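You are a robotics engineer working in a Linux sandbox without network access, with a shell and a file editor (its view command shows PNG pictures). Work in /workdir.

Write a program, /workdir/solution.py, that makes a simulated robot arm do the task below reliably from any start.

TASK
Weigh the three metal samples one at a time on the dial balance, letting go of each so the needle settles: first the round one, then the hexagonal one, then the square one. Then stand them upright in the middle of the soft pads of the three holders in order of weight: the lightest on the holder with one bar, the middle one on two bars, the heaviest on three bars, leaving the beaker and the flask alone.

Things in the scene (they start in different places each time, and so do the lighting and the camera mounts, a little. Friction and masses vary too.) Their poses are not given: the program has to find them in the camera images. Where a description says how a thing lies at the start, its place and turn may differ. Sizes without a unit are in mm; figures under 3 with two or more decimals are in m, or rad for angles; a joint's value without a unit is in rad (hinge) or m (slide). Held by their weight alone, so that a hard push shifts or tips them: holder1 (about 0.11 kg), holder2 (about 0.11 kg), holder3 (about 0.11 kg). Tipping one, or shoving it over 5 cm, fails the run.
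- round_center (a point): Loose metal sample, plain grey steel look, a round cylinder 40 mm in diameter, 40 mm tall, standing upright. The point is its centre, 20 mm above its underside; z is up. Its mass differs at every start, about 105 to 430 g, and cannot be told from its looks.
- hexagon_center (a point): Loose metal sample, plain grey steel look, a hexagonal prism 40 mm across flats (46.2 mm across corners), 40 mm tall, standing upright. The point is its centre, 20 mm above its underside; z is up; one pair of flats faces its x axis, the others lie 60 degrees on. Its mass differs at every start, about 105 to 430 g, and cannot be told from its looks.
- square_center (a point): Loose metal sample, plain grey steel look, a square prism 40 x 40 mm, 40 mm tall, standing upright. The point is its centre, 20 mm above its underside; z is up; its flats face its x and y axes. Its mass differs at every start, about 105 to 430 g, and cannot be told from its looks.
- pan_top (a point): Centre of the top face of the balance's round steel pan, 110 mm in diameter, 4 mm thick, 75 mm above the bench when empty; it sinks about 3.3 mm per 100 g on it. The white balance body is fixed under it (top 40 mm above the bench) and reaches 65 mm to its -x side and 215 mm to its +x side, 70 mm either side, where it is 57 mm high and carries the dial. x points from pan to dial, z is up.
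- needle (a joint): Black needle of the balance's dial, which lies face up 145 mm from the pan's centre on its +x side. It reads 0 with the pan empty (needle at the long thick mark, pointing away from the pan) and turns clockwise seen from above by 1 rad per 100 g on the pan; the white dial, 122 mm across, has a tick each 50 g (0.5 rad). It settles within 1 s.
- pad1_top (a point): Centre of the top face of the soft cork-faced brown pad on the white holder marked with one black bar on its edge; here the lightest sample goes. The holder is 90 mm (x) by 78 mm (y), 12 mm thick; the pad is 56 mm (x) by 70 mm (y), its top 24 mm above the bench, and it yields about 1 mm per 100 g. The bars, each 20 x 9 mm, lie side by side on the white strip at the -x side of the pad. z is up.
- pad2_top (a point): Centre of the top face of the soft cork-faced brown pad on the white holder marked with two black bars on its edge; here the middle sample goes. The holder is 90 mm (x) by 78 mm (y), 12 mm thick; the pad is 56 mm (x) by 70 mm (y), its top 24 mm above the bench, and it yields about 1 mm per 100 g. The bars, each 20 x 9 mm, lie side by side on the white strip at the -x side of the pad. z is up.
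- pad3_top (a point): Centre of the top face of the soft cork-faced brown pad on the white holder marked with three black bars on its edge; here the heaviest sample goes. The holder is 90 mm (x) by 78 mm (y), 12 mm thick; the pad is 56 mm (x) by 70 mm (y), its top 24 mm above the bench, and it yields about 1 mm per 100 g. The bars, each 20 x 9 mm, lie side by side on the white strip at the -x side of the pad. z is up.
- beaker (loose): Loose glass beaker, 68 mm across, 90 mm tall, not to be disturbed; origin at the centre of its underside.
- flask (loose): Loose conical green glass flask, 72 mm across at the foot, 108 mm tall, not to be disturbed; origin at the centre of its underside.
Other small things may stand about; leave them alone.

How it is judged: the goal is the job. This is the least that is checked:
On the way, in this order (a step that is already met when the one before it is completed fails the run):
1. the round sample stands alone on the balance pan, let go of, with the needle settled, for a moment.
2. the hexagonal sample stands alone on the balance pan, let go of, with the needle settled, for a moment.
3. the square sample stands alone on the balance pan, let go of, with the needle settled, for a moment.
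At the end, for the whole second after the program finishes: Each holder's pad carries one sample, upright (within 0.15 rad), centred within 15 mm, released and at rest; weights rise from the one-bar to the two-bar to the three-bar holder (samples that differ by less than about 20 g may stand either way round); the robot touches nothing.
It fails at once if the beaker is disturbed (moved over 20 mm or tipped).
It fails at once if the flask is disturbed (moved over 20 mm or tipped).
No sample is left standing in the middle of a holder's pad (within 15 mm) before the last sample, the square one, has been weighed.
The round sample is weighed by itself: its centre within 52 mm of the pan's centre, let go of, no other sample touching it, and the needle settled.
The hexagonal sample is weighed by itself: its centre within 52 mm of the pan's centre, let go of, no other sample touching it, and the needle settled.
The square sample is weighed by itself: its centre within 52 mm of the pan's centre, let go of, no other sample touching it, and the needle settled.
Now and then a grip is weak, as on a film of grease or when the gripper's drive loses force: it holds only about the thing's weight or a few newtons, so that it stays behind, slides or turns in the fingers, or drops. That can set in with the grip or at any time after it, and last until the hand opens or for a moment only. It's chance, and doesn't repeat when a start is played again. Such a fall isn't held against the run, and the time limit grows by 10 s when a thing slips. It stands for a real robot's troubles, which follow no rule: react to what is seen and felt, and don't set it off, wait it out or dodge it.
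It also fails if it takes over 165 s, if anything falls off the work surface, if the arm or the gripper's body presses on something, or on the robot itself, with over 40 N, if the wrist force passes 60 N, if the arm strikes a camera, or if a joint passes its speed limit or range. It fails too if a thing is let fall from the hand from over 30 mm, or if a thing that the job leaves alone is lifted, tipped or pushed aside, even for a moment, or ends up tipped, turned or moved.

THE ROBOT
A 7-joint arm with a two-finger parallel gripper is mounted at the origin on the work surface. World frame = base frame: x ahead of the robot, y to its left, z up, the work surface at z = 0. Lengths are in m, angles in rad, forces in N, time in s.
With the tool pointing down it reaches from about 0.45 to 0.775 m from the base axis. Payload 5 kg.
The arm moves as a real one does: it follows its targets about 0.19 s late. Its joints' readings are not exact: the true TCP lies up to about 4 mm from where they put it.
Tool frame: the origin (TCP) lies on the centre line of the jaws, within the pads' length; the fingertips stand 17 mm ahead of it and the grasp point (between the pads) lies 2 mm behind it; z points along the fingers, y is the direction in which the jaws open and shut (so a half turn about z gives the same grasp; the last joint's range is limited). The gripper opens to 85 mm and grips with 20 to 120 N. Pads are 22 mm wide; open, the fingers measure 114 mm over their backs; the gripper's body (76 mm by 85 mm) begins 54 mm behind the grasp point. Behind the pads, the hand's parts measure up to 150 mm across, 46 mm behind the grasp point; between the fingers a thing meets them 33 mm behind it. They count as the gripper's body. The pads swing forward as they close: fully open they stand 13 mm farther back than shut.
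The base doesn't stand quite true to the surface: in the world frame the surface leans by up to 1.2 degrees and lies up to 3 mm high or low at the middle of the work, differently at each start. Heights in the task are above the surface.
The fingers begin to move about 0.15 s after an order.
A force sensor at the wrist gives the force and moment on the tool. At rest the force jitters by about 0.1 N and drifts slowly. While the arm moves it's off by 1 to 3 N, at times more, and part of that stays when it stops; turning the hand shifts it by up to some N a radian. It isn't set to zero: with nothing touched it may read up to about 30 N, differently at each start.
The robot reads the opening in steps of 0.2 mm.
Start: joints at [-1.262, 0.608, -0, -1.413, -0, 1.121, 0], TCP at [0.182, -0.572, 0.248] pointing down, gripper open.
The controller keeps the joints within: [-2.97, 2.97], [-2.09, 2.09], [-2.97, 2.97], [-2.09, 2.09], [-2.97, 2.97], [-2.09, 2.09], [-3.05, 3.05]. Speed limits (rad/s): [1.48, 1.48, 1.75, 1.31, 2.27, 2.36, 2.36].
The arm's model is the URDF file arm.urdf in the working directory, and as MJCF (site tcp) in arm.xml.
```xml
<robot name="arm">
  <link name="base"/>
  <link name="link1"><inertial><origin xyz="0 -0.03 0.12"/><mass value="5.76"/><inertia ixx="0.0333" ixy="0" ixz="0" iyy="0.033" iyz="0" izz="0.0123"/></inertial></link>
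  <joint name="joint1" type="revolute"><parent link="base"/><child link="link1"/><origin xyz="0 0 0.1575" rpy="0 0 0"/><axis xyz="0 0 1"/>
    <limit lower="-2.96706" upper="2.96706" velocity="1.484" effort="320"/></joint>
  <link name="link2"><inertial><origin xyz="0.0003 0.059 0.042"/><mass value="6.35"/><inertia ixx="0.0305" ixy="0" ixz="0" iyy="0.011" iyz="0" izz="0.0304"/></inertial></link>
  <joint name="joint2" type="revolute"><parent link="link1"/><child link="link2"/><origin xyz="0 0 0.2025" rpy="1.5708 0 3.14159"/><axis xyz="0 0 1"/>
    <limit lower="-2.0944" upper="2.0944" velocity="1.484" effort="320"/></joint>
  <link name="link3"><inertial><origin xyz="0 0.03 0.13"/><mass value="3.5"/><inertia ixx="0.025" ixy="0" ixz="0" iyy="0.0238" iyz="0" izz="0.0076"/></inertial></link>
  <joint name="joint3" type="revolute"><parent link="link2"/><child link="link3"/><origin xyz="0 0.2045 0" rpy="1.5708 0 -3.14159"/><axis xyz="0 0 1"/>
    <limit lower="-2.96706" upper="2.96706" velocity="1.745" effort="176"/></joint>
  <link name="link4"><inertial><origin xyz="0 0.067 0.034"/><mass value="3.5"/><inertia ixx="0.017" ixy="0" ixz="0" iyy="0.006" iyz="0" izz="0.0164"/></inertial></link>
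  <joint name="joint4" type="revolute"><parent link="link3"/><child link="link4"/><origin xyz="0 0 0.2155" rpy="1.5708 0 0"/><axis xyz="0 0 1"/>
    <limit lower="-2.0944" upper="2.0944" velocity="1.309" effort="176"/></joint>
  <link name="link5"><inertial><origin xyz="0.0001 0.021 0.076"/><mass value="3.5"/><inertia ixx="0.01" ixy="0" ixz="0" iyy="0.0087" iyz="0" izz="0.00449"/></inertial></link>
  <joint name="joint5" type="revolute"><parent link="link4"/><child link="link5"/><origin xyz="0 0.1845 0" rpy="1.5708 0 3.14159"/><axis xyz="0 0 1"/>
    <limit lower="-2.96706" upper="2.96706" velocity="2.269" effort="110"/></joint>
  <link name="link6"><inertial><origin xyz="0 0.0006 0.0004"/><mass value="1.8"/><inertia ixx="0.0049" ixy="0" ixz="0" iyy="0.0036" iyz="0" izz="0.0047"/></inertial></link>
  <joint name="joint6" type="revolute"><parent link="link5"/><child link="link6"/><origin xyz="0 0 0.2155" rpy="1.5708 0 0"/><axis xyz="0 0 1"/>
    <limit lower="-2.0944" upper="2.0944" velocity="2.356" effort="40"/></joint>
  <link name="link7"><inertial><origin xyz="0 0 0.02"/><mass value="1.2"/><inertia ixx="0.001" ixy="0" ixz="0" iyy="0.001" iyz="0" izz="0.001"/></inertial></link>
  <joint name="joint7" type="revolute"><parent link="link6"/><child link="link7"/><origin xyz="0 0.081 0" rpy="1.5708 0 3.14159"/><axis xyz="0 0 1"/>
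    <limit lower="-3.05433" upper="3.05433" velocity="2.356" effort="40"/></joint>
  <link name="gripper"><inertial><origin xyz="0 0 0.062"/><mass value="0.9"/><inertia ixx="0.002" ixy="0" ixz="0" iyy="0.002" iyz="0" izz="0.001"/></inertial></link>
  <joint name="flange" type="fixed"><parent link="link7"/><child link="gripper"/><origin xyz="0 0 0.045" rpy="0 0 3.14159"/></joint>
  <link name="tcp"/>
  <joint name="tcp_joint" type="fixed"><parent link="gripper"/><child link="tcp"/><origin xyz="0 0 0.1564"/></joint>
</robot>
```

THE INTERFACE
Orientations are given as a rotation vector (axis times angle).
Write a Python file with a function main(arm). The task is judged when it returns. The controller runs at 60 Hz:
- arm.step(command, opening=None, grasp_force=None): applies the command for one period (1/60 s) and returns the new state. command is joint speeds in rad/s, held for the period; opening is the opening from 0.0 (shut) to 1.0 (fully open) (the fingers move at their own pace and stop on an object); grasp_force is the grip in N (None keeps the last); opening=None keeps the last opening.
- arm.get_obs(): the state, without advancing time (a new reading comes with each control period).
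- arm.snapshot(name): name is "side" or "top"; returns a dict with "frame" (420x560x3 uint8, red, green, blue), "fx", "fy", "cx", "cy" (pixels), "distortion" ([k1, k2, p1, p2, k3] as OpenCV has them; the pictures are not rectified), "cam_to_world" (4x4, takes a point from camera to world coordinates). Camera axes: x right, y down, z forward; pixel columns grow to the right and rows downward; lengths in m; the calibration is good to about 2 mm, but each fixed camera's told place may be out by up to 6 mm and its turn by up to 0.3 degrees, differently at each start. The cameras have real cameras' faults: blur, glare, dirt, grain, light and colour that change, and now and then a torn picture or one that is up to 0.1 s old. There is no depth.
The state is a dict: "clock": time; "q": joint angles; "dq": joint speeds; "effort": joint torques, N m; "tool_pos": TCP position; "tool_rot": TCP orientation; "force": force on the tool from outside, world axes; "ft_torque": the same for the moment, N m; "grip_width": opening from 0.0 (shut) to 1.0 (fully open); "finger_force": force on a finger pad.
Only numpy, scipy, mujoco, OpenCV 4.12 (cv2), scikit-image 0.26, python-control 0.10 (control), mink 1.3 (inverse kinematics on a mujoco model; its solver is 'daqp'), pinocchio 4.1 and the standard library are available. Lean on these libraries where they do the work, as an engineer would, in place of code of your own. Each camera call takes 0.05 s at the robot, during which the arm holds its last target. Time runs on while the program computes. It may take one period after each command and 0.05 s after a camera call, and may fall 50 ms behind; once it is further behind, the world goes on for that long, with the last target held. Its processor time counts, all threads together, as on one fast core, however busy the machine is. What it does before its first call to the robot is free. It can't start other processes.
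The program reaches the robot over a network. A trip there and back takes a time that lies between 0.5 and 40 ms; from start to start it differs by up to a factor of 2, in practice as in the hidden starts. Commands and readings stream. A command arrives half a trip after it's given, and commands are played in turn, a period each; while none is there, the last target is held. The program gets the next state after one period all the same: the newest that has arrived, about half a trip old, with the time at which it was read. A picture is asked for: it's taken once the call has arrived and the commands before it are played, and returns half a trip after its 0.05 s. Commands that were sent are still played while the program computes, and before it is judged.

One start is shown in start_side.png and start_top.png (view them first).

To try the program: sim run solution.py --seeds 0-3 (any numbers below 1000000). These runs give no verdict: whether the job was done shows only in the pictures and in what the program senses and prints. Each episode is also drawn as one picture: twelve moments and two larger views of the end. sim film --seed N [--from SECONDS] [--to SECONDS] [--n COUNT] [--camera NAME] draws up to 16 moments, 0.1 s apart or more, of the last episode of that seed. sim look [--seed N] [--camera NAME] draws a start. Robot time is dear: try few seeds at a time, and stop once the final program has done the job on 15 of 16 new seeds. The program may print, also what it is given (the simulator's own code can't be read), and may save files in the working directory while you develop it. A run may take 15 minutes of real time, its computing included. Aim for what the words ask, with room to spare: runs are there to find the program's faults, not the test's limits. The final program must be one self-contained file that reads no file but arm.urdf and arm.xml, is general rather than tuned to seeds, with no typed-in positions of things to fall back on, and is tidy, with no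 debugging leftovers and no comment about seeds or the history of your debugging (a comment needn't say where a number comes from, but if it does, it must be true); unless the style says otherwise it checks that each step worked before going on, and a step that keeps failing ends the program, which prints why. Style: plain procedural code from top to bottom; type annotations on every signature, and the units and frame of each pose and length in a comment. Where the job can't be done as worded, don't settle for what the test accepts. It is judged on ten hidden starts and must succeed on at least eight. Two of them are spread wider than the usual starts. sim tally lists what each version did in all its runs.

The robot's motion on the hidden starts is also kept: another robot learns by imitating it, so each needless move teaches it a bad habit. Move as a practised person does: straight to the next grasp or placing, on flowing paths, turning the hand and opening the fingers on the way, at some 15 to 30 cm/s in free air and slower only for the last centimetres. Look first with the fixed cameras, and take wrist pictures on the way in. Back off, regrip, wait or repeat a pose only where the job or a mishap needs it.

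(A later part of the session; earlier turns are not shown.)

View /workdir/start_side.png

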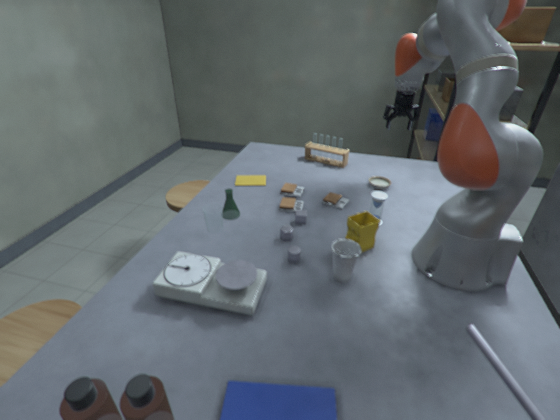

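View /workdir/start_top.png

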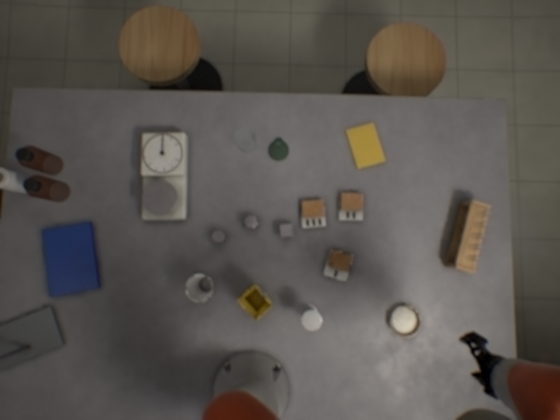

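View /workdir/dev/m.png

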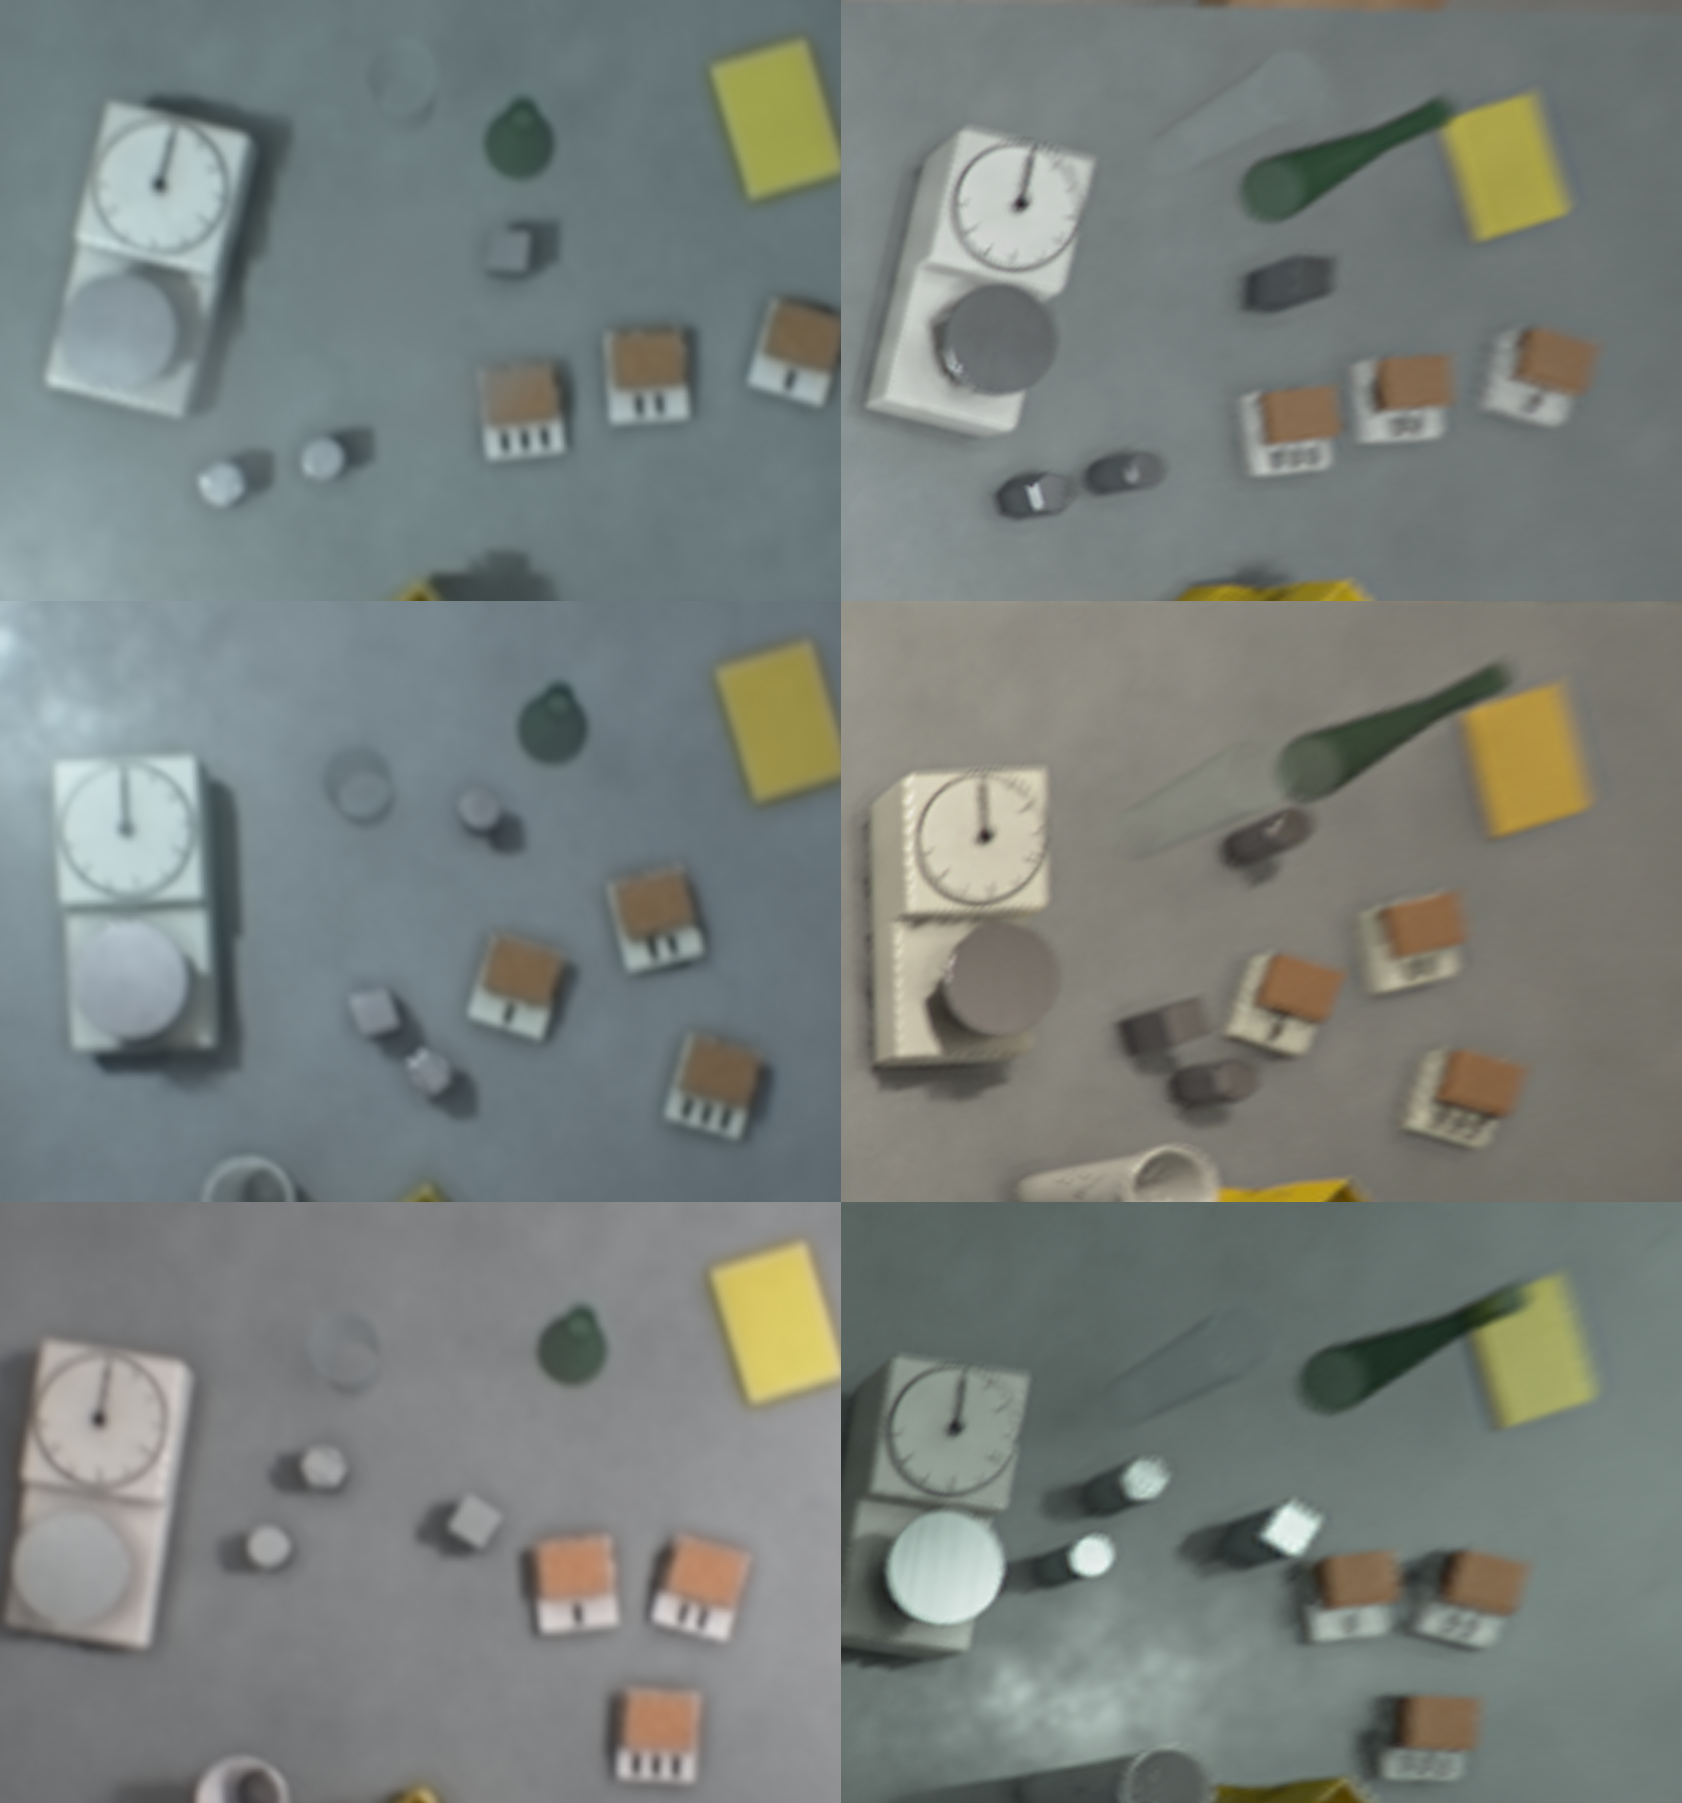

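```bash
cd /workdir; cat > dev/a_head.py <<'E'
"""Weigh three metal samples on a dial balance and sort them onto three holders.

Lengths are in m, angles in rad, forces in N, masses in g and times in s. Points and yaws are in
the world (base) frame unless a comment says otherwise; a "height" is measured from the bench.
"""
import itertools
from typing import Any, Callable

import cv2
import mujoco
import numpy as np
from scipy import ndimage, optimize, special
from scipy.spatial.transform import Rotation

Array = np.ndarray

# Samples: corners of the outline (the round one is drawn as a polygon) and sizes, m.
CORNERS = {"round": 16, "hexagonal": 6, "square": 4}
SAMPLE_SIZE = 0.040
CHAMFER = 0.0025

# Balance, m: heights, and distances along its own x axis.
PAN_HEIGHT = 0.075
PAN_RADIUS = 0.055
PAN_SINK = 0.0033 / 100  # m per g
DIAL_HEIGHT = 0.059
DIAL_OFFSET = 0.145
DIAL_RIM = 0.0635
GRAMS_PER_RAD = 100.0

# Holders, m: heights, and the bars' place in the pad's frame.
PAD_HEIGHT = 0.024
HOLDER_HEIGHT = 0.012
BAR_X = -0.044
BAR_PITCH = 0.020

# The part of the bench that is searched, and the size of a map cell: m, world frame.
SEARCH_X = (0.25, 0.95)
SEARCH_Y = (-0.56, 0.56)
CELL = 0.002
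MAP_XY = np.stack(np.meshgrid(np.arange(*SEARCH_X, CELL), np.arange(*SEARCH_Y, CELL), indexing="ij"), -1)
E
cat > dev/b_vis.py <<'E'


# ---------------------------------------------------------------- geometry and cameras

def heading(yaw: float | Array) -> Array:
    """Unit xy vector(s) at the angle yaw, rad."""
    return np.stack([np.cos(yaw), np.sin(yaw)], -1)


def wrap(angle: float | Array, period: float) -> float | Array:
    """The angle, rad, folded to within half a period of zero."""
    return (angle + period / 2) % period - period / 2


def to_world(local: Array, xy: Array, yaw: float) -> Array:
    """World xy, m, of points given in a frame that lies at xy and is turned by yaw."""
    return xy + local @ np.array([heading(yaw), heading(yaw + np.pi / 2)])


def above(bench: Array, xy: Array, height: float) -> Array:
    """World point(s), m, at a height over the bench, the plane z = bench . (x, y, 1)."""
    return np.concatenate([xy, np.asarray(xy @ bench[:2] + bench[2] + height)[..., None]], -1)


def rectangle(x_min: float, x_max: float, half_y: float) -> Array:
    """Anticlockwise corners, m, in the thing's own frame."""
    return np.array([[x_min, -half_y], [x_max, -half_y], [x_max, half_y], [x_min, half_y]])


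def polygon(corners: int, apothem: float) -> Array:
    """Anticlockwise corners, m, in the thing's own frame; one flat faces its x axis."""
    return apothem / np.cos(np.pi / corners) * heading((np.arange(corners) - 0.5) * 2 * np.pi / corners)


def look(arm: Any, count: int) -> dict:
    """A view per camera: its calibration and the mean of count pictures, torn rows left out."""
    views = {}
    for name in ("top", "side"):
        shots = [arm.snapshot(name) for _ in range(count)]
        frames = np.array([shot["frame"] for shot in shots], np.float32)
        slopes = np.diff(np.log(frames[:, :, ::2, 1] + 10), axis=2)
        misfit = ((slopes - slopes.mean(0)) ** 2).mean(2)
        sound = (misfit <= 3 * np.median(misfit, 0) + 1e-5).astype(np.float32)
        rgb = np.einsum("nr,nrck->rck", sound / sound.sum(0), frames)
        shot = shots[0]
        pose = np.asarray(shot["cam_to_world"])  # camera to world, m
        views[name] = {"rgb": rgb, "shade": np.log(rgb.mean(2) + 10),
                       "focal": np.array([shot["fx"], shot["fy"]]), "centre": np.array([shot["cx"], shot["cy"]]),
                       "distortion": np.asarray(shot["distortion"]), "turn": pose[:3, :3], "place": pose[:3, 3]}
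    return views


def project(view: dict, points: Array) -> Array:
    """Pixel (column, row) of world points, m, in an array of any shape."""
    seen = (points - view["place"]) @ view["turn"]
    x, y = seen[..., 0] / seen[..., 2], seen[..., 1] / seen[..., 2]
    k1, k2, p1, p2, k3 = view["distortion"]
    r2 = x * x + y * y
    gain = 1 + r2 * (k1 + r2 * (k2 + r2 * k3)) + 2 * (p1 * y + p2 * x)
    return np.stack([x * gain + p2 * r2, y * gain + p1 * r2], -1) * view["focal"] + view["centre"]


def pick_pixels(view: dict, layer: str, points: Array) -> Array:
    """A layer of the view, read at a two-dimensional array of world points, m."""
    pixels = project(view, points).astype(np.float32)
    return cv2.remap(view[layer], pixels, None, cv2.INTER_CUBIC, borderMode=cv2.BORDER_REPLICATE)


def paint(faces: Array, columns: Array, rows: Array, blur: float, steps: int) -> Array:
    """Blurred coverage of each polygon (face, corner, pixel xy), by Green's theorem.

    Faces that run anticlockwise on the screen come out positive; blur is in pixels.
    """
    edges = np.roll(faces, -1, 1) - faces
    along = (np.arange(steps)[:, None] + 0.5) / steps
    points = (faces[:, :, None] + edges[:, :, None] * along).reshape(len(faces), -1, 2).astype(np.float32)
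    rise = np.repeat(edges[..., 1], steps, 1) / (steps * blur * np.sqrt(2 * np.pi))
    down = np.exp(-0.5 * np.minimum(((rows[:, None] - points[:, None, :, 1]) / blur) ** 2, 50)) * rise[:, None]
    return down @ special.ndtr((columns - points[..., :1]) / blur)


def facing(faces: Array) -> Array:
    """Which polygons (face, corner, pixel xy) show their front to the camera."""
    following = np.roll(faces, -1, 1)
    return (faces[..., 0] * following[..., 1] - faces[..., 1] * following[..., 0]).sum(1) < 0


def walls(lower: Array, upper: Array) -> Array:
    """The four-cornered faces between two outlines, in pixels."""
    return np.stack([lower, np.roll(lower, -1, 0), np.roll(upper, -1, 0), upper], 1)


def window(pixels: Array, margin: int) -> tuple[Array, Array]:
    """Columns and rows of the picture's box round some pixels."""
    low = np.clip(pixels.min(0).astype(int) - margin, 0, [555, 415])
    high = np.clip(pixels.max(0).astype(int) + margin + 2, 5, [560, 420])
    return np.arange(low[0], high[0], dtype=np.int16), np.arange(low[1], high[1], dtype=np.int16)


def peak(score: Array) -> tuple[Array, float]:
    """World xy, m, and value of the highest point of a score that covers the map."""
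    i, j = np.unravel_index(np.argmax(score[1:-1, 1:-1]), (score.shape[0] - 2, score.shape[1] - 2))
    lines = np.array([score[i:i + 3, j + 1], score[i + 1, j:j + 3]])
    shift = (lines[:, 2] - lines[:, 0]) / (2 * (2 * lines[:, 1] - lines[:, 0] - lines[:, 2]) + 1e-9)
    return MAP_XY[i + 1, j + 1] + CELL * np.clip(shift, -0.5, 0.5), float(score[i + 1, j + 1])


def map_distance(xy: Array) -> Array:
    """Distance, m, of each map cell from the world point xy."""
    return np.hypot(MAP_XY[..., 0] - xy[0], MAP_XY[..., 1] - xy[1])


def box_distance(points: Array, thing: dict, x_min: float, x_max: float, half_y: float) -> Array:
    """Distance, m, of world xy points from a rectangle given in the thing's frame."""
    local = to_world(points - thing["xy"], np.zeros(2), -thing["yaw"]) - [(x_min + x_max) / 2, 0]
    return np.linalg.norm(np.maximum(np.abs(local) - [(x_max - x_min) / 2, half_y], 0), axis=-1)


# ---------------------------------------------------------------- balance and holders

def find_dial(view: dict) -> Array:
    """The dial's centre, m, world frame, as this view sees it over a level bench."""
    radius = np.hypot(*np.mgrid[-34:35, -34:35]) * CELL
    pattern = -np.exp(-0.5 * ((radius - DIAL_RIM) / 0.0025) ** 2) - 2 * np.exp(-0.5 * (radius / 0.005) ** 2)
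    shade = pick_pixels(view, "shade", above(np.zeros(3), MAP_XY, DIAL_HEIGHT))
    lines = -cv2.morphologyEx(shade, cv2.MORPH_BLACKHAT, np.ones((9, 9), np.uint8))
    xy, score = peak(np.pad(cv2.matchTemplate(lines, pattern.astype(np.float32), cv2.TM_CCOEFF_NORMED), 34))
    if score < 0.35:
        raise RuntimeError("the balance's dial cannot be seen")
    return np.append(xy, DIAL_HEIGHT)


def needle_direction(views: dict, dial: Array) -> tuple[float, float]:
    """World yaw of the needle, rad, and its lead over the next darkest direction; dial: world, m."""
    angles = np.radians(np.arange(0, 360, 0.5))
    spokes = dial[:2] + heading(angles)[:, None] * np.arange(0.014, 0.044, 0.002)[:, None]
    darkness = np.zeros(len(angles))
    for view in views.values():
        shade = pick_pixels(view, "shade", above(np.zeros(3), spokes, dial[2] + 0.002))
        ridge = np.minimum(np.roll(shade, 36, 0), np.roll(shade, -36, 0)) - shade
        darkness += ndimage.gaussian_filter1d(np.percentile(ridge, 30, axis=1).clip(0), 4, mode="wrap")
    best = angles[np.argmax(darkness)]
    rival = darkness[np.abs(wrap(angles - best, 2 * np.pi)) > 0.4].max()
    return float(best), float(darkness.max() / (rival + 0.01))


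def find_pads(view: dict) -> list[Array]:
    """Rough world xy, m, of the brown patches that have the size of a pad."""
    red, green, blue = np.log(pick_pixels(view, "rgb", above(np.zeros(3), MAP_XY, PAD_HEIGHT)).clip(0) + 10).T
    warmth = cv2.GaussianBlur((red - (green + blue) / 2).T, (0, 0), 1.5)
    warmth -= np.median(warmth)
    inner = cv2.blur(warmth, (23, 23))
    score = inner - 2 * np.abs(cv2.blur(warmth, (49, 49)) * 49 ** 2 - cv2.blur(warmth, (41, 41)) * 41 ** 2) / 720
    score[map_distance(np.zeros(2)) > 0.85] = 0
    found = []
    while len(found) < 6:
        xy, value = peak(score)
        if value < 0.06:
            break
        found.append(MAP_XY[(map_distance(xy) < 0.05) & (warmth > value / 2)].mean(0))
        score[map_distance(xy) < 0.07] = 0
    return found


def holder_faces(view: dict, pose: Array, bars: int) -> Array:
    """Pixel corners of a holder's plate, pad and bars; pose: the pad's world x, y (m) and yaw."""
    shapes = [rectangle(-0.059, 0.031, 0.039), rectangle(-0.028, 0.028, 0.035)]
    shapes += [rectangle(-0.01, 0.01, 0.0045) + [BAR_X, BAR_PITCH * (k - (bars - 1) / 2)] for k in range(bars)]
    corners = above(np.zeros(3), to_world(np.array(shapes), pose[:2], pose[2]), HOLDER_HEIGHT)
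    corners[1, :, 2] = PAD_HEIGHT
    return project(view, corners)


def holder_misfit(pose: Array, view: dict, bars: int, columns: Array, rows: Array) -> Array:
    """What a painted holder at pose (world x, y in m, yaw) leaves unexplained in a window."""
    layers = paint(holder_faces(view, pose, bars), columns, rows, 1.1, 14).reshape(2 + bars, -1)
    basis = np.array([np.ones_like(layers[0]), (layers[0] - 1.5 * layers[2:].sum(0)) * (1 - layers[1]), layers[1]]).T
    seen = view["rgb"][np.ix_(rows, columns)].reshape(-1, 3)
    seen = seen - 0.5 * seen.mean(1, keepdims=True)
    left = seen - basis @ np.linalg.lstsq(basis, seen, rcond=None)[0]
    return left.ravel() / np.linalg.norm(seen - seen.mean(0))


def fit_holder(view: dict, pose: Array, bars: int) -> tuple[Array, float]:
    """Refined pose (world x, y in m, yaw) and the share of the picture's variance left over."""
    box = window(holder_faces(view, pose, bars).reshape(-1, 2), 2)
    fit = optimize.least_squares(holder_misfit, pose, args=(view, bars, *box), x_scale=[0.003, 0.003, 0.1],
                                 diff_step=None, jac=lambda p, *a: slopes_of(holder_misfit, p, [3e-4, 3e-4, 0.01], a),
                                 ftol=1e-2, max_nfev=8)
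    return fit.x, 2 * fit.cost


def slopes_of(misfit: Callable, at: Array, steps: list, args: tuple) -> Array:
    """Jacobian of a misfit, by forward differences of the given sizes."""
    here = misfit(at, *args)
    return np.array([(misfit(at + step, *args) - here) / step.sum() for step in np.diag(steps)]).T


def find_holders(views: dict) -> list[dict]:
    """The holders with one, two and three bars: yaw, and the pad's world point (m) in each view."""
    top = views["top"]
    fits = []
    for xy in find_pads(top):
        box = window(project(top, np.append(xy, PAD_HEIGHT))[None], 22)
        yaw = min(np.arange(-np.pi, np.pi, np.pi / 12),
                  key=lambda a: np.linalg.norm(holder_misfit(np.append(xy, a), top, 0, *box)))
        fits.append([fit_holder(top, np.append(xy, yaw), bars) for bars in (1, 2, 3)])
    misfits = np.array([[misfit for _, misfit in row] for row in fits]).reshape(-1, 3)
    kinds, pads = optimize.linear_sum_assignment(misfits.T)
    DBG('holders', np.round(misfits, 2).tolist())
    if len(pads) < 3 or misfits[pads, kinds].max() > 0.6:
        raise RuntimeError("the three holders cannot be seen")
    holders = []
    for kind, pad in zip(kinds, pads):
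        pose = fits[pad][kind][0]
        side_pose = fit_holder(views["side"], fit_holder(views["side"], pose, kind + 1)[0], kind + 1)[0]
        holders.append({"yaw": pose[2], "top": np.append(pose[:2], PAD_HEIGHT),
                        "side": np.append(side_pose[:2], PAD_HEIGHT)})
    return holders


def corrected(views: dict, errors: Array) -> dict:
    """The views with each camera shifted (m) and turned (rad), world axes, by its row of errors."""
    return {name: {**view, "place": view["place"] + error[:3],
                   "turn": Rotation.from_rotvec(error[3:]).as_matrix() @ view["turn"]}
            for (name, view), error in zip(views.items(), errors)}


def align(views: dict, marks: list[dict]) -> tuple[Array, Array, Array]:
    """The likeliest camera errors, bench plane and world xy (m) of marks seen by both cameras."""
    pixels = {name: project(view, np.array([mark[name] for mark in marks])) for name, view in views.items()}
    start = np.array([mark["top"] for mark in marks])

    def unpack(x: Array) -> tuple[Array, Array, Array]:
        """From unknowns in standard deviations (marks: cm) to m and rad."""
        lean = 0.009 * x[12:14]
        bench = np.append(lean, 0.002 * x[14] - lean @ start[:, :2].mean(0))
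        return x[:12].reshape(2, 6) * np.repeat([0.0025, 0.0022], 3), bench, start[:, :2] + x[15:].reshape(-1, 2) / 100

    def misfit(x: Array) -> Array:
        """Priors and pixel errors, in standard deviations."""
        errors, bench, xy = unpack(x)
        points = above(bench, xy, 0.0) + start * [0, 0, 1]
        off = [(project(view, points) - pixels[name]).ravel() / 0.4 for name, view in corrected(views, errors).items()]
        return np.concatenate([x[:15], *off])

    fit = optimize.least_squares(misfit, np.zeros(15 + 2 * len(marks)), loss="soft_l1", f_scale=2.0, ftol=1e-3)
    DBG('align', round(fit.cost, 1), np.round(fit.fun[15:] * .4, 1))
    return unpack(fit.x)
E
cat > dev/c_samp.py <<'E'


# ---------------------------------------------------------------- samples and obstacles

def edge_field(view: dict, bench: Array, height: float, faint: float) -> Array:
    """Edges over the map at a height (m), as doubled-angle vectors that saturate above faint."""
    shade = cv2.GaussianBlur(pick_pixels(view, "shade", above(bench, MAP_XY, height)), (0, 0), 0.8)
    dx, dy = np.gradient(shade)
    size = np.hypot(dx, dy)
    return np.array([dx * dx - dy * dy, 2 * dx * dy]) / ((size + faint) * size + 1e-9)


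def outline_score(field: Array, points: Array, normals: Array) -> Array:
    """Per map cell, how well edges follow an outline: offsets (m, world axes) and normals' yaws."""
    cells = np.round(points / CELL).astype(int)
    reach = np.abs(cells).max()
    score = 0.0
    for part, weights in zip(field, heading(2 * normals).T):
        kernel = np.zeros((2 * reach + 1, 2 * reach + 1), np.float32)
        np.add.at(kernel, tuple((cells + reach).T), weights / len(points))
        score = score + cv2.filter2D(part, -1, kernel)
    return cv2.GaussianBlur(score, (0, 0), 0.7)


def upright_score(views: dict, bench: Array, foot: float, rim: float, height: float, faint: float) -> tuple[Array, Array]:
    """Per map cell, each camera's evidence for an upright round body; radii and height in m."""
    circle = np.linspace(0, 2 * np.pi, 96, endpoint=False)
    from_top = outline_score(edge_field(views["top"], bench, height, faint), rim * heading(circle), circle)
    sight = views["side"]["place"][:2] - MAP_XY.mean((0, 1))
    near = np.arctan2(sight[1], sight[0])
    front = near + np.linspace(-np.pi / 2, np.pi / 2, 48)
    flanks = near + np.add.outer([-np.pi / 2, np.pi / 2], np.linspace(-0.3, 0.3, 9)).ravel()
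    from_side = sum(outline_score(edge_field(views["side"], bench, level, faint), radius * heading(arc), arc)
                    for level, radius, arc in ((height, rim, circle), (height / 2, (rim + foot) / 2, flanks), (0, foot, front)))
    return from_top, from_side / 3
E
cat > dev/lib.py <<'E'
import pickle,glob,time,sys
VERB=[True]
def DBG(*a):
    if VERB[0]: print(*a)
for f in sorted(glob.glob('dev/[a-e]_*.py')): exec(compile(open(f).read(),f,'exec'))
cv2.setNumThreads(1)
np.set_printoptions(suppress=True,linewidth=200,precision=3)
class Fake:
    def __init__(s,n): s.d=pickle.load(open(f'dev/data/s{n}.pkl','rb')); s.i={'top':0,'side':0}
    def snapshot(s,c): s.i[c]+=1; return s.d[c][(s.i[c]-1)%len(s.d[c])]
E
cat > dev/t1.py <<'E'
exec(open('dev/lib.py').read())
out={};T=[]
for s in range(24):
    print('--',s); t=time.process_time()
    V=look(Fake(s),8); H=find_holders(V); D={n:find_dial(v) for n,v in V.items()}
    err,bench,xy=align(V,[D]+H); V=corrected(V,err); dial=above(bench,xy[0],DIAL_HEIGHT); yaw,c=needle_direction(V,dial)
    print(bench,xy.ravel(),round(yaw,2),round(c,1),time.process_time()-t)
    a,b=upright_score(V,bench,.0205,.0205,.039,.01); sc=a+b
    bal=dict(xy=xy[0]-DIAL_OFFSET*heading(yaw),yaw=yaw)
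    sc[box_distance(MAP_XY,bal,-.065,.215,.07)<.015]=0
    for h,p in zip(H,xy[1:]): h['xy']=p; sc[box_distance(MAP_XY,h,-.059,.031,.039)<.015]=0
    P=[]
    for k in range(5):
        p,v=peak(sc); sc[map_distance(p)<.04]=0; P.append((p,v))
    print('samples',[(np.round(p,3).tolist(),round(v,2)) for p,v in P],time.process_time()-t)
    out[s]=dict(V=V,bench=bench,bal=bal,H=H,P=[p for p,v in P[:3]])
    row=[]
    for p,v in P[:3]:
        for n in V:
            c=project(V[n],above(bench,p,.02)); im=cv2.getRectSubPix(V[n]['shade'],(27,27),tuple(np.round(c))); im=cv2.resize(im,(108,108),interpolation=cv2.INTER_CUBIC); row.append(cv2.normalize(im,None,0,255,cv2.NORM_MINMAX))
    T.append(np.hstack(row+[np.zeros((108,10))]))
pickle.dump(out,open('dev/st1.pkl','wb'))
cv2.imwrite('dev/m.png',np.vstack([np.hstack(T[i:i+2]) for i in range(0,24,2)]).astype(np.uint8))
E
export OPENBLAS_NUM_THREADS=1; python dev/t1.py
```

View /workdir/dev/m.png

```text
-- 0
holders [[0.3, 0.2, 0.4], [0.22, 0.34, 0.36], [0.41, 0.45, 0.47], [0.42, 0.48, 0.35], [0.78, 0.83, 0.87]]
align 5.5 [ 0.2  0.3 -0.  -0.1 -0.1 -0.1 -0.  -0.1 -0.3  0.1  0.1 -0.   0.1 -0.3  0.1 -0. ]
[ 0.005  0.017 -0.002] [ 0.717  0.243  0.579 -0.382  0.555 -0.225  0.52  -0.099] 6.04 35.5 0.40455016
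samples [([0.457, 0.092], 1.41), ([0.433, 0.192], 1.34), ([0.66, -0.091], 0.96), ([0.447, 0.153], 0.72), ([0.276, -0.278], 0.7)] 0.55148246
-- 1
holders [[0.18, 0.3, 0.32], [0.29, 0.24, 0.38], [0.28, 0.32, 0.26], [0.59, 0.82, 0.86]]
align 1.5 [ 0.   0.  -0.   0.1  0.1 -0.2 -0.1  0.1 -0.   0.  -0.1 -0.1  0.2  0.3 -0.1 -0.3]
[-0.006  0.003  0.004] [ 0.703  0.365  0.675 -0.132  0.391 -0.18   0.555 -0.228] 0.25 32.2 0.29557187000000007
samples [([0.47, 0.165], 1.38), ([0.639, 0.029], 1.34), ([0.422, -0.049], 1.19), ([0.778, -0.063], 0.82), ([0.257, -0.164], 0.51)] 0.43105848000000013
-- 2
holders [[0.29, 0.21, 0.37], [0.3, 0.33, 0.26], [0.19, 0.31, 0.35], [0.44, 0.5, 0.54], [0.55, 0.52, 0.6]]
align 5.8 [ 0.2  0.2 -0.1 -0.1 -0.1 -0.1 -0.1 -0.  -0.2  0.1  0.1 -0.1  0.2 -0.2  0.1 -0.2]
[ 0.007  0.02  -0.003] [ 0.697  0.252  0.656 -0.195  0.389 -0.21   0.514 -0.224] 6.09 46.5 0.3736943799999999
samples [([0.337, 0.157], 1.35), ([0.703, 0.02], 1.23), ([0.523, -0.049], 1.09), ([0.541, 0.103], 1.07), ([0.505, -0.087], 0.67)] 0.52378065
-- 3
holders [[0.31, 0.4, 0.41], [0.43, 0.47, 0.49], [0.36, 0.3, 0.43], [0.32, 0.37, 0.41], [0.82, 0.88, 0.89]]
align 46.6 [ 0.1  0.1 -0.3  0.2  0.1  0.3  0.3 -1.4 -0.1  0.1 -0.2 -2.3 -0.4 -0.   1.6  1. ]
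[-0.105  0.02   0.057] [ 0.686  0.274  0.551 -0.107  0.619 -0.24   0.296 -0.012] 0.01 22.3 0.3405374000000001
samples [([0.51, 0.038], 0.91), ([0.335, 0.142], 0.87), ([0.454, -0.015], 0.8), ([0.709, -0.063], 0.78), ([0.683, -0.096], 0.72)] 0.4933626700000002
-- 4
holders [[0.3, 0.38, 0.26], [0.25, 0.17, 0.37], [0.22, 0.38, 0.4], [0.3, 0.35, 0.38], [0.85, 0.9, 0.95]]
align 4.0 [ 0.1  0.3  0.1 -0.1 -0.1 -0.1 -0.1 -0.2 -0.3 -0.1  0.1  0.3  0.2 -0.3  0.3 -0.1]
[-0.007 -0.001  0.003] [ 0.737  0.264  0.379 -0.263  0.669 -0.213  0.506 -0.189] 6.09 31.0 0.32361163000000026
samples [([0.602, 0.146], 1.22), ([0.707, -0.063], 1.19), ([0.328, 0.159], 0.93), ([0.484, 0.027], 0.93), ([0.254, -0.469], 0.71)] 0.4642682800000002
-- 5
holders [[0.14, 0.29, 0.34], [0.29, 0.21, 0.41], [0.27, 0.32, 0.23], [0.67, 0.68, 0.7]]
align 3.8 [ 0.2  0.1 -0.  -0.1 -0.   0.  -0.1 -0.  -0.1  0.1  0.2  0.  -0.  -0.1  0.1 -0.3]
[0.002 0.02  0.   ] [ 0.73   0.298  0.575 -0.326  0.425 -0.151  0.69  -0.194] 6.18 38.3 0.3380596599999999
samples [([0.439, 0.128], 1.38), ([0.518, 0.142], 1.21), ([0.529, 0.004], 1.14), ([0.536, -0.037], 0.64), ([0.446, 0.087], 0.6)] 0.47523377999999994
-- 6
holders [[0.3, 0.35, 0.27], [0.15, 0.31, 0.33], [0.3, 0.21, 0.4], [0.27, 0.32, 0.35], [0.84, 0.89, 0.92]]
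align 0.9 [-0.  -0.2  0.   0.1 -0.   0.  -0.   0.   0.2  0.1 -0.1 -0.  -0.  -0.1 -0.  -0.1]
[ 0.001  0.005 -0.   ] [ 0.713  0.275  0.554 -0.247  0.661 -0.138  0.583 -0.396] 6.23 39.1 0.31139949899999975
samples [([0.568, 0.058], 1.26), ([0.479, 0.104], 0.94), ([0.441, 0.171], 0.84), ([0.286, -0.007], 0.58), ([0.826, -0.124], 0.58)] 0.4440558389999998
-- 7
holders [[0.34, 0.23, 0.45], [0.34, 0.39, 0.42], [0.39, 0.42, 0.32], [0.28, 0.38, 0.4]]
align 3.1 [ 0.1 -0.  -0.1 -0.1  0.   0.  -0.   0.  -0.   0.1  0.1 -0.2 -0.   0.  -0.  -0.1]
[ 0.007  0.016 -0.002] [ 0.718  0.301  0.405 -0.222  0.533 -0.223  0.58  -0.347] 6.16 33.2 0.2639875799999998
samples [([0.513, 0.041], 1.37), ([0.612, -0.001], 1.3), ([0.506, 0.156], 1.0), ([0.473, 0.031], 0.91), ([0.571, -0.011], 0.86)] 0.40023019999999976
-- 8
holders [[0.36, 0.4, 0.44], [0.52, 0.53, 0.55], [0.36, 0.37, 0.37], [0.43, 0.37, 0.53], [0.66, 0.75, 0.89]]
align 35.2 [-0.1  0.1  0.5  0.1 -0.3 -0.1  0.  -0.  -0.  -0.1 -0.2  3.5  0.2 -1.8  0.   0.1]
[-0.066  0.014  0.036] [ 0.697  0.345  0.289 -0.003  0.427 -0.269  0.636 -0.306] 0.18 45.8 0.33309431999999983
samples [([0.608, 0.029], 1.27), ([0.448, -0.082], 0.98), ([0.476, 0.085], 0.93), ([0.295, -0.112], 0.83), ([0.33, 0.149], 0.83)] 0.46941568
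-- 9
holders [[0.29, 0.31, 0.24], [0.23, 0.33, 0.35], [0.3, 0.25, 0.37], [0.5, 0.53, 0.55], [0.72, 0.78, 0.81]]
align 7.7 [ 0.   0.4  0.1 -0.3 -0.1  0.  -0.1 -0.  -0.3 -0.2  0.3  0.3  0.  -0.2  0.1 -0.3]
[-0.008 -0.002  0.003] [ 0.739  0.304  0.423 -0.213  0.593 -0.132  0.6   -0.28 ] 0.2 22.3 0.31363377000000003
samples [([0.421, 0.145], 1.4), ([0.486, 0.001], 1.26), ([0.633, 0.078], 0.96), ([0.274, -0.269], 0.71), ([0.788, -0.112], 0.68)] 0.4509348400000004
-- 10
holders [[0.29, 0.34, 0.25], [0.32, 0.26, 0.41], [0.23, 0.35, 0.37], [0.42, 0.45, 0.48], [0.76, 0.83, 0.88]]
align 3.3 [ 0.1  0.1 -0.1  0.   0.1 -0.1 -0.2 -0.1 -0.1  0.   0.  -0.2  0.1  0.2  0.2 -0.4]
[-0.001  0.006  0.001] [ 0.742  0.249  0.572 -0.174  0.478 -0.341  0.642 -0.295] 6.13 40.6 0.3297250399999996
samples [([0.48, -0.079], 1.26), ([0.331, 0.16], 1.01), ([0.524, -0.002], 0.9), ([0.576, 0.153], 0.82), ([0.769, -0.083], 0.61)] 0.4642902600000003
-- 11
holders [[0.34, 0.26, 0.42], [0.34, 0.41, 0.42], [0.42, 0.45, 0.41], [0.49, 0.53, 0.56]]
align 3.6 [ 0.  -0.1  0.1  0.1 -0.1 -0.2 -0.1 -0.1  0.1  0.1 -0.2  0.2  0.2 -0.2  0.1 -0.2]
[ 0.001  0.003 -0.001] [ 0.678  0.262  0.541 -0.265  0.568 -0.118  0.517 -0.385] 6.06 43.7 0.2814768299999999
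samples [([0.669, -0.012], 1.25), ([0.582, 0.007], 0.93), ([0.326, 0.156], 0.86), ([0.515, 0.117], 0.8), ([0.318, -0.126], 0.63)] 0.42399701999999984
-- 12
holders [[0.43, 0.47, 0.49], [0.38, 0.34, 0.44], [0.27, 0.35, 0.38], [0.41, 0.45, 0.48], [0.76, 0.81, 0.85]]
align 32.4 [ 0.   0.1  0.1 -0.1 -0.4 -0.7  0.3  0.4 -0.1 -0.1  0.1  0.3  1.6 -1.1 -0.5  0.7]
[-0.083  0.023  0.045] [ 0.692  0.306  0.553 -0.159  0.551 -0.288  0.288  0.003] 6.13 32.0 0.3733502099999999
samples [([0.653, 0.092], 1.52), ([0.572, 0.148], 1.37), ([0.598, -0.058], 1.09), ([0.643, 0.133], 1.06), ([0.333, 0.155], 0.88)] 0.51819535
-- 13
holders [[0.16, 0.3, 0.34], [0.31, 0.35, 0.27], [0.32, 0.25, 0.38], [0.4, 0.44, 0.48], [0.77, 0.85, 0.87]]
align 2.1 [ 0.1  0.2 -0.  -0.  -0.1  0.   0.  -0.  -0.2  0.   0.1 -0.1  0.  -0.2  0.   0.1]
[-0.     0.007  0.   ] [ 0.736  0.303  0.518 -0.309  0.632 -0.175  0.479 -0.186] 6.17 43.3 0.3535106300000006
samples [([0.485, 0.178], 1.45), ([0.592, -0.029], 1.34), ([0.33, 0.158], 1.16), ([0.614, 0.135], 1.04), ([0.79, -0.143], 0.62)] 0.49698287899999993
-- 14
holders [[0.34, 0.44, 0.46], [0.39, 0.32, 0.47], [0.34, 0.34, 0.33], [0.73, 0.79, 0.84]]
align 1.4 [ 0.   0.2  0.  -0.2 -0.1 -0.1  0.1 -0.  -0.1 -0.1  0.2  0.1  0.1 -0.2 -0.   0.2]
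[ 0.001 -0.001 -0.001] [ 0.729  0.316  0.422 -0.129  0.531 -0.256  0.701 -0.133] 0.22 25.1 0.27346563000000046
samples [([0.629, 0.025], 1.39), ([0.518, -0.067], 1.35), ([0.568, 0.091], 1.17), ([0.328, 0.159], 1.04), ([0.772, 0.088], 0.72)] 0.4233171499999999
-- 15
holders [[0.36, 0.4, 0.33], [0.4, 0.33, 0.48], [0.31, 0.44, 0.47], [0.41, 0.44, 0.47], [0.71, 0.77, 0.82]]
align 198.4 [ 0.1 36.6  0.3 -0.1 -0.2 -0.2 -0.3 -0.4 -1.1 -0.3  0.   1.5  0.3 -0.5  0.6 -0.3]
[ 0.004 -0.017 -0.006] [ 0.594  0.287  0.566 -0.262  0.425 -0.22   0.612 -0.096] 3.08 0.0 0.37441806999999994
samples [([0.438, -0.112], 1.4), ([0.564, 0.072], 1.34), ([0.713, 0.026], 1.22), ([0.32, 0.161], 0.85), ([0.786, -0.104], 0.72)] 0.5229148899999991
-- 16
holders [[0.39, 0.31, 0.51], [0.31, 0.43, 0.45], [0.55, 0.6, 0.61]]
Traceback (most recent call last):
  File "/workdir/dev/t1.py", line 5, in <module>
    V=look(Fake(s),8); H=find_holders(V); D={n:find_dial(v) for n,v in V.items()}
                         ~~~~~~~~~~~~^^^
  File "dev/b_vis.py", line 212, in find_holders
    raise RuntimeError("the three holders cannot be seen")
RuntimeError: the three holders cannot be seen
```

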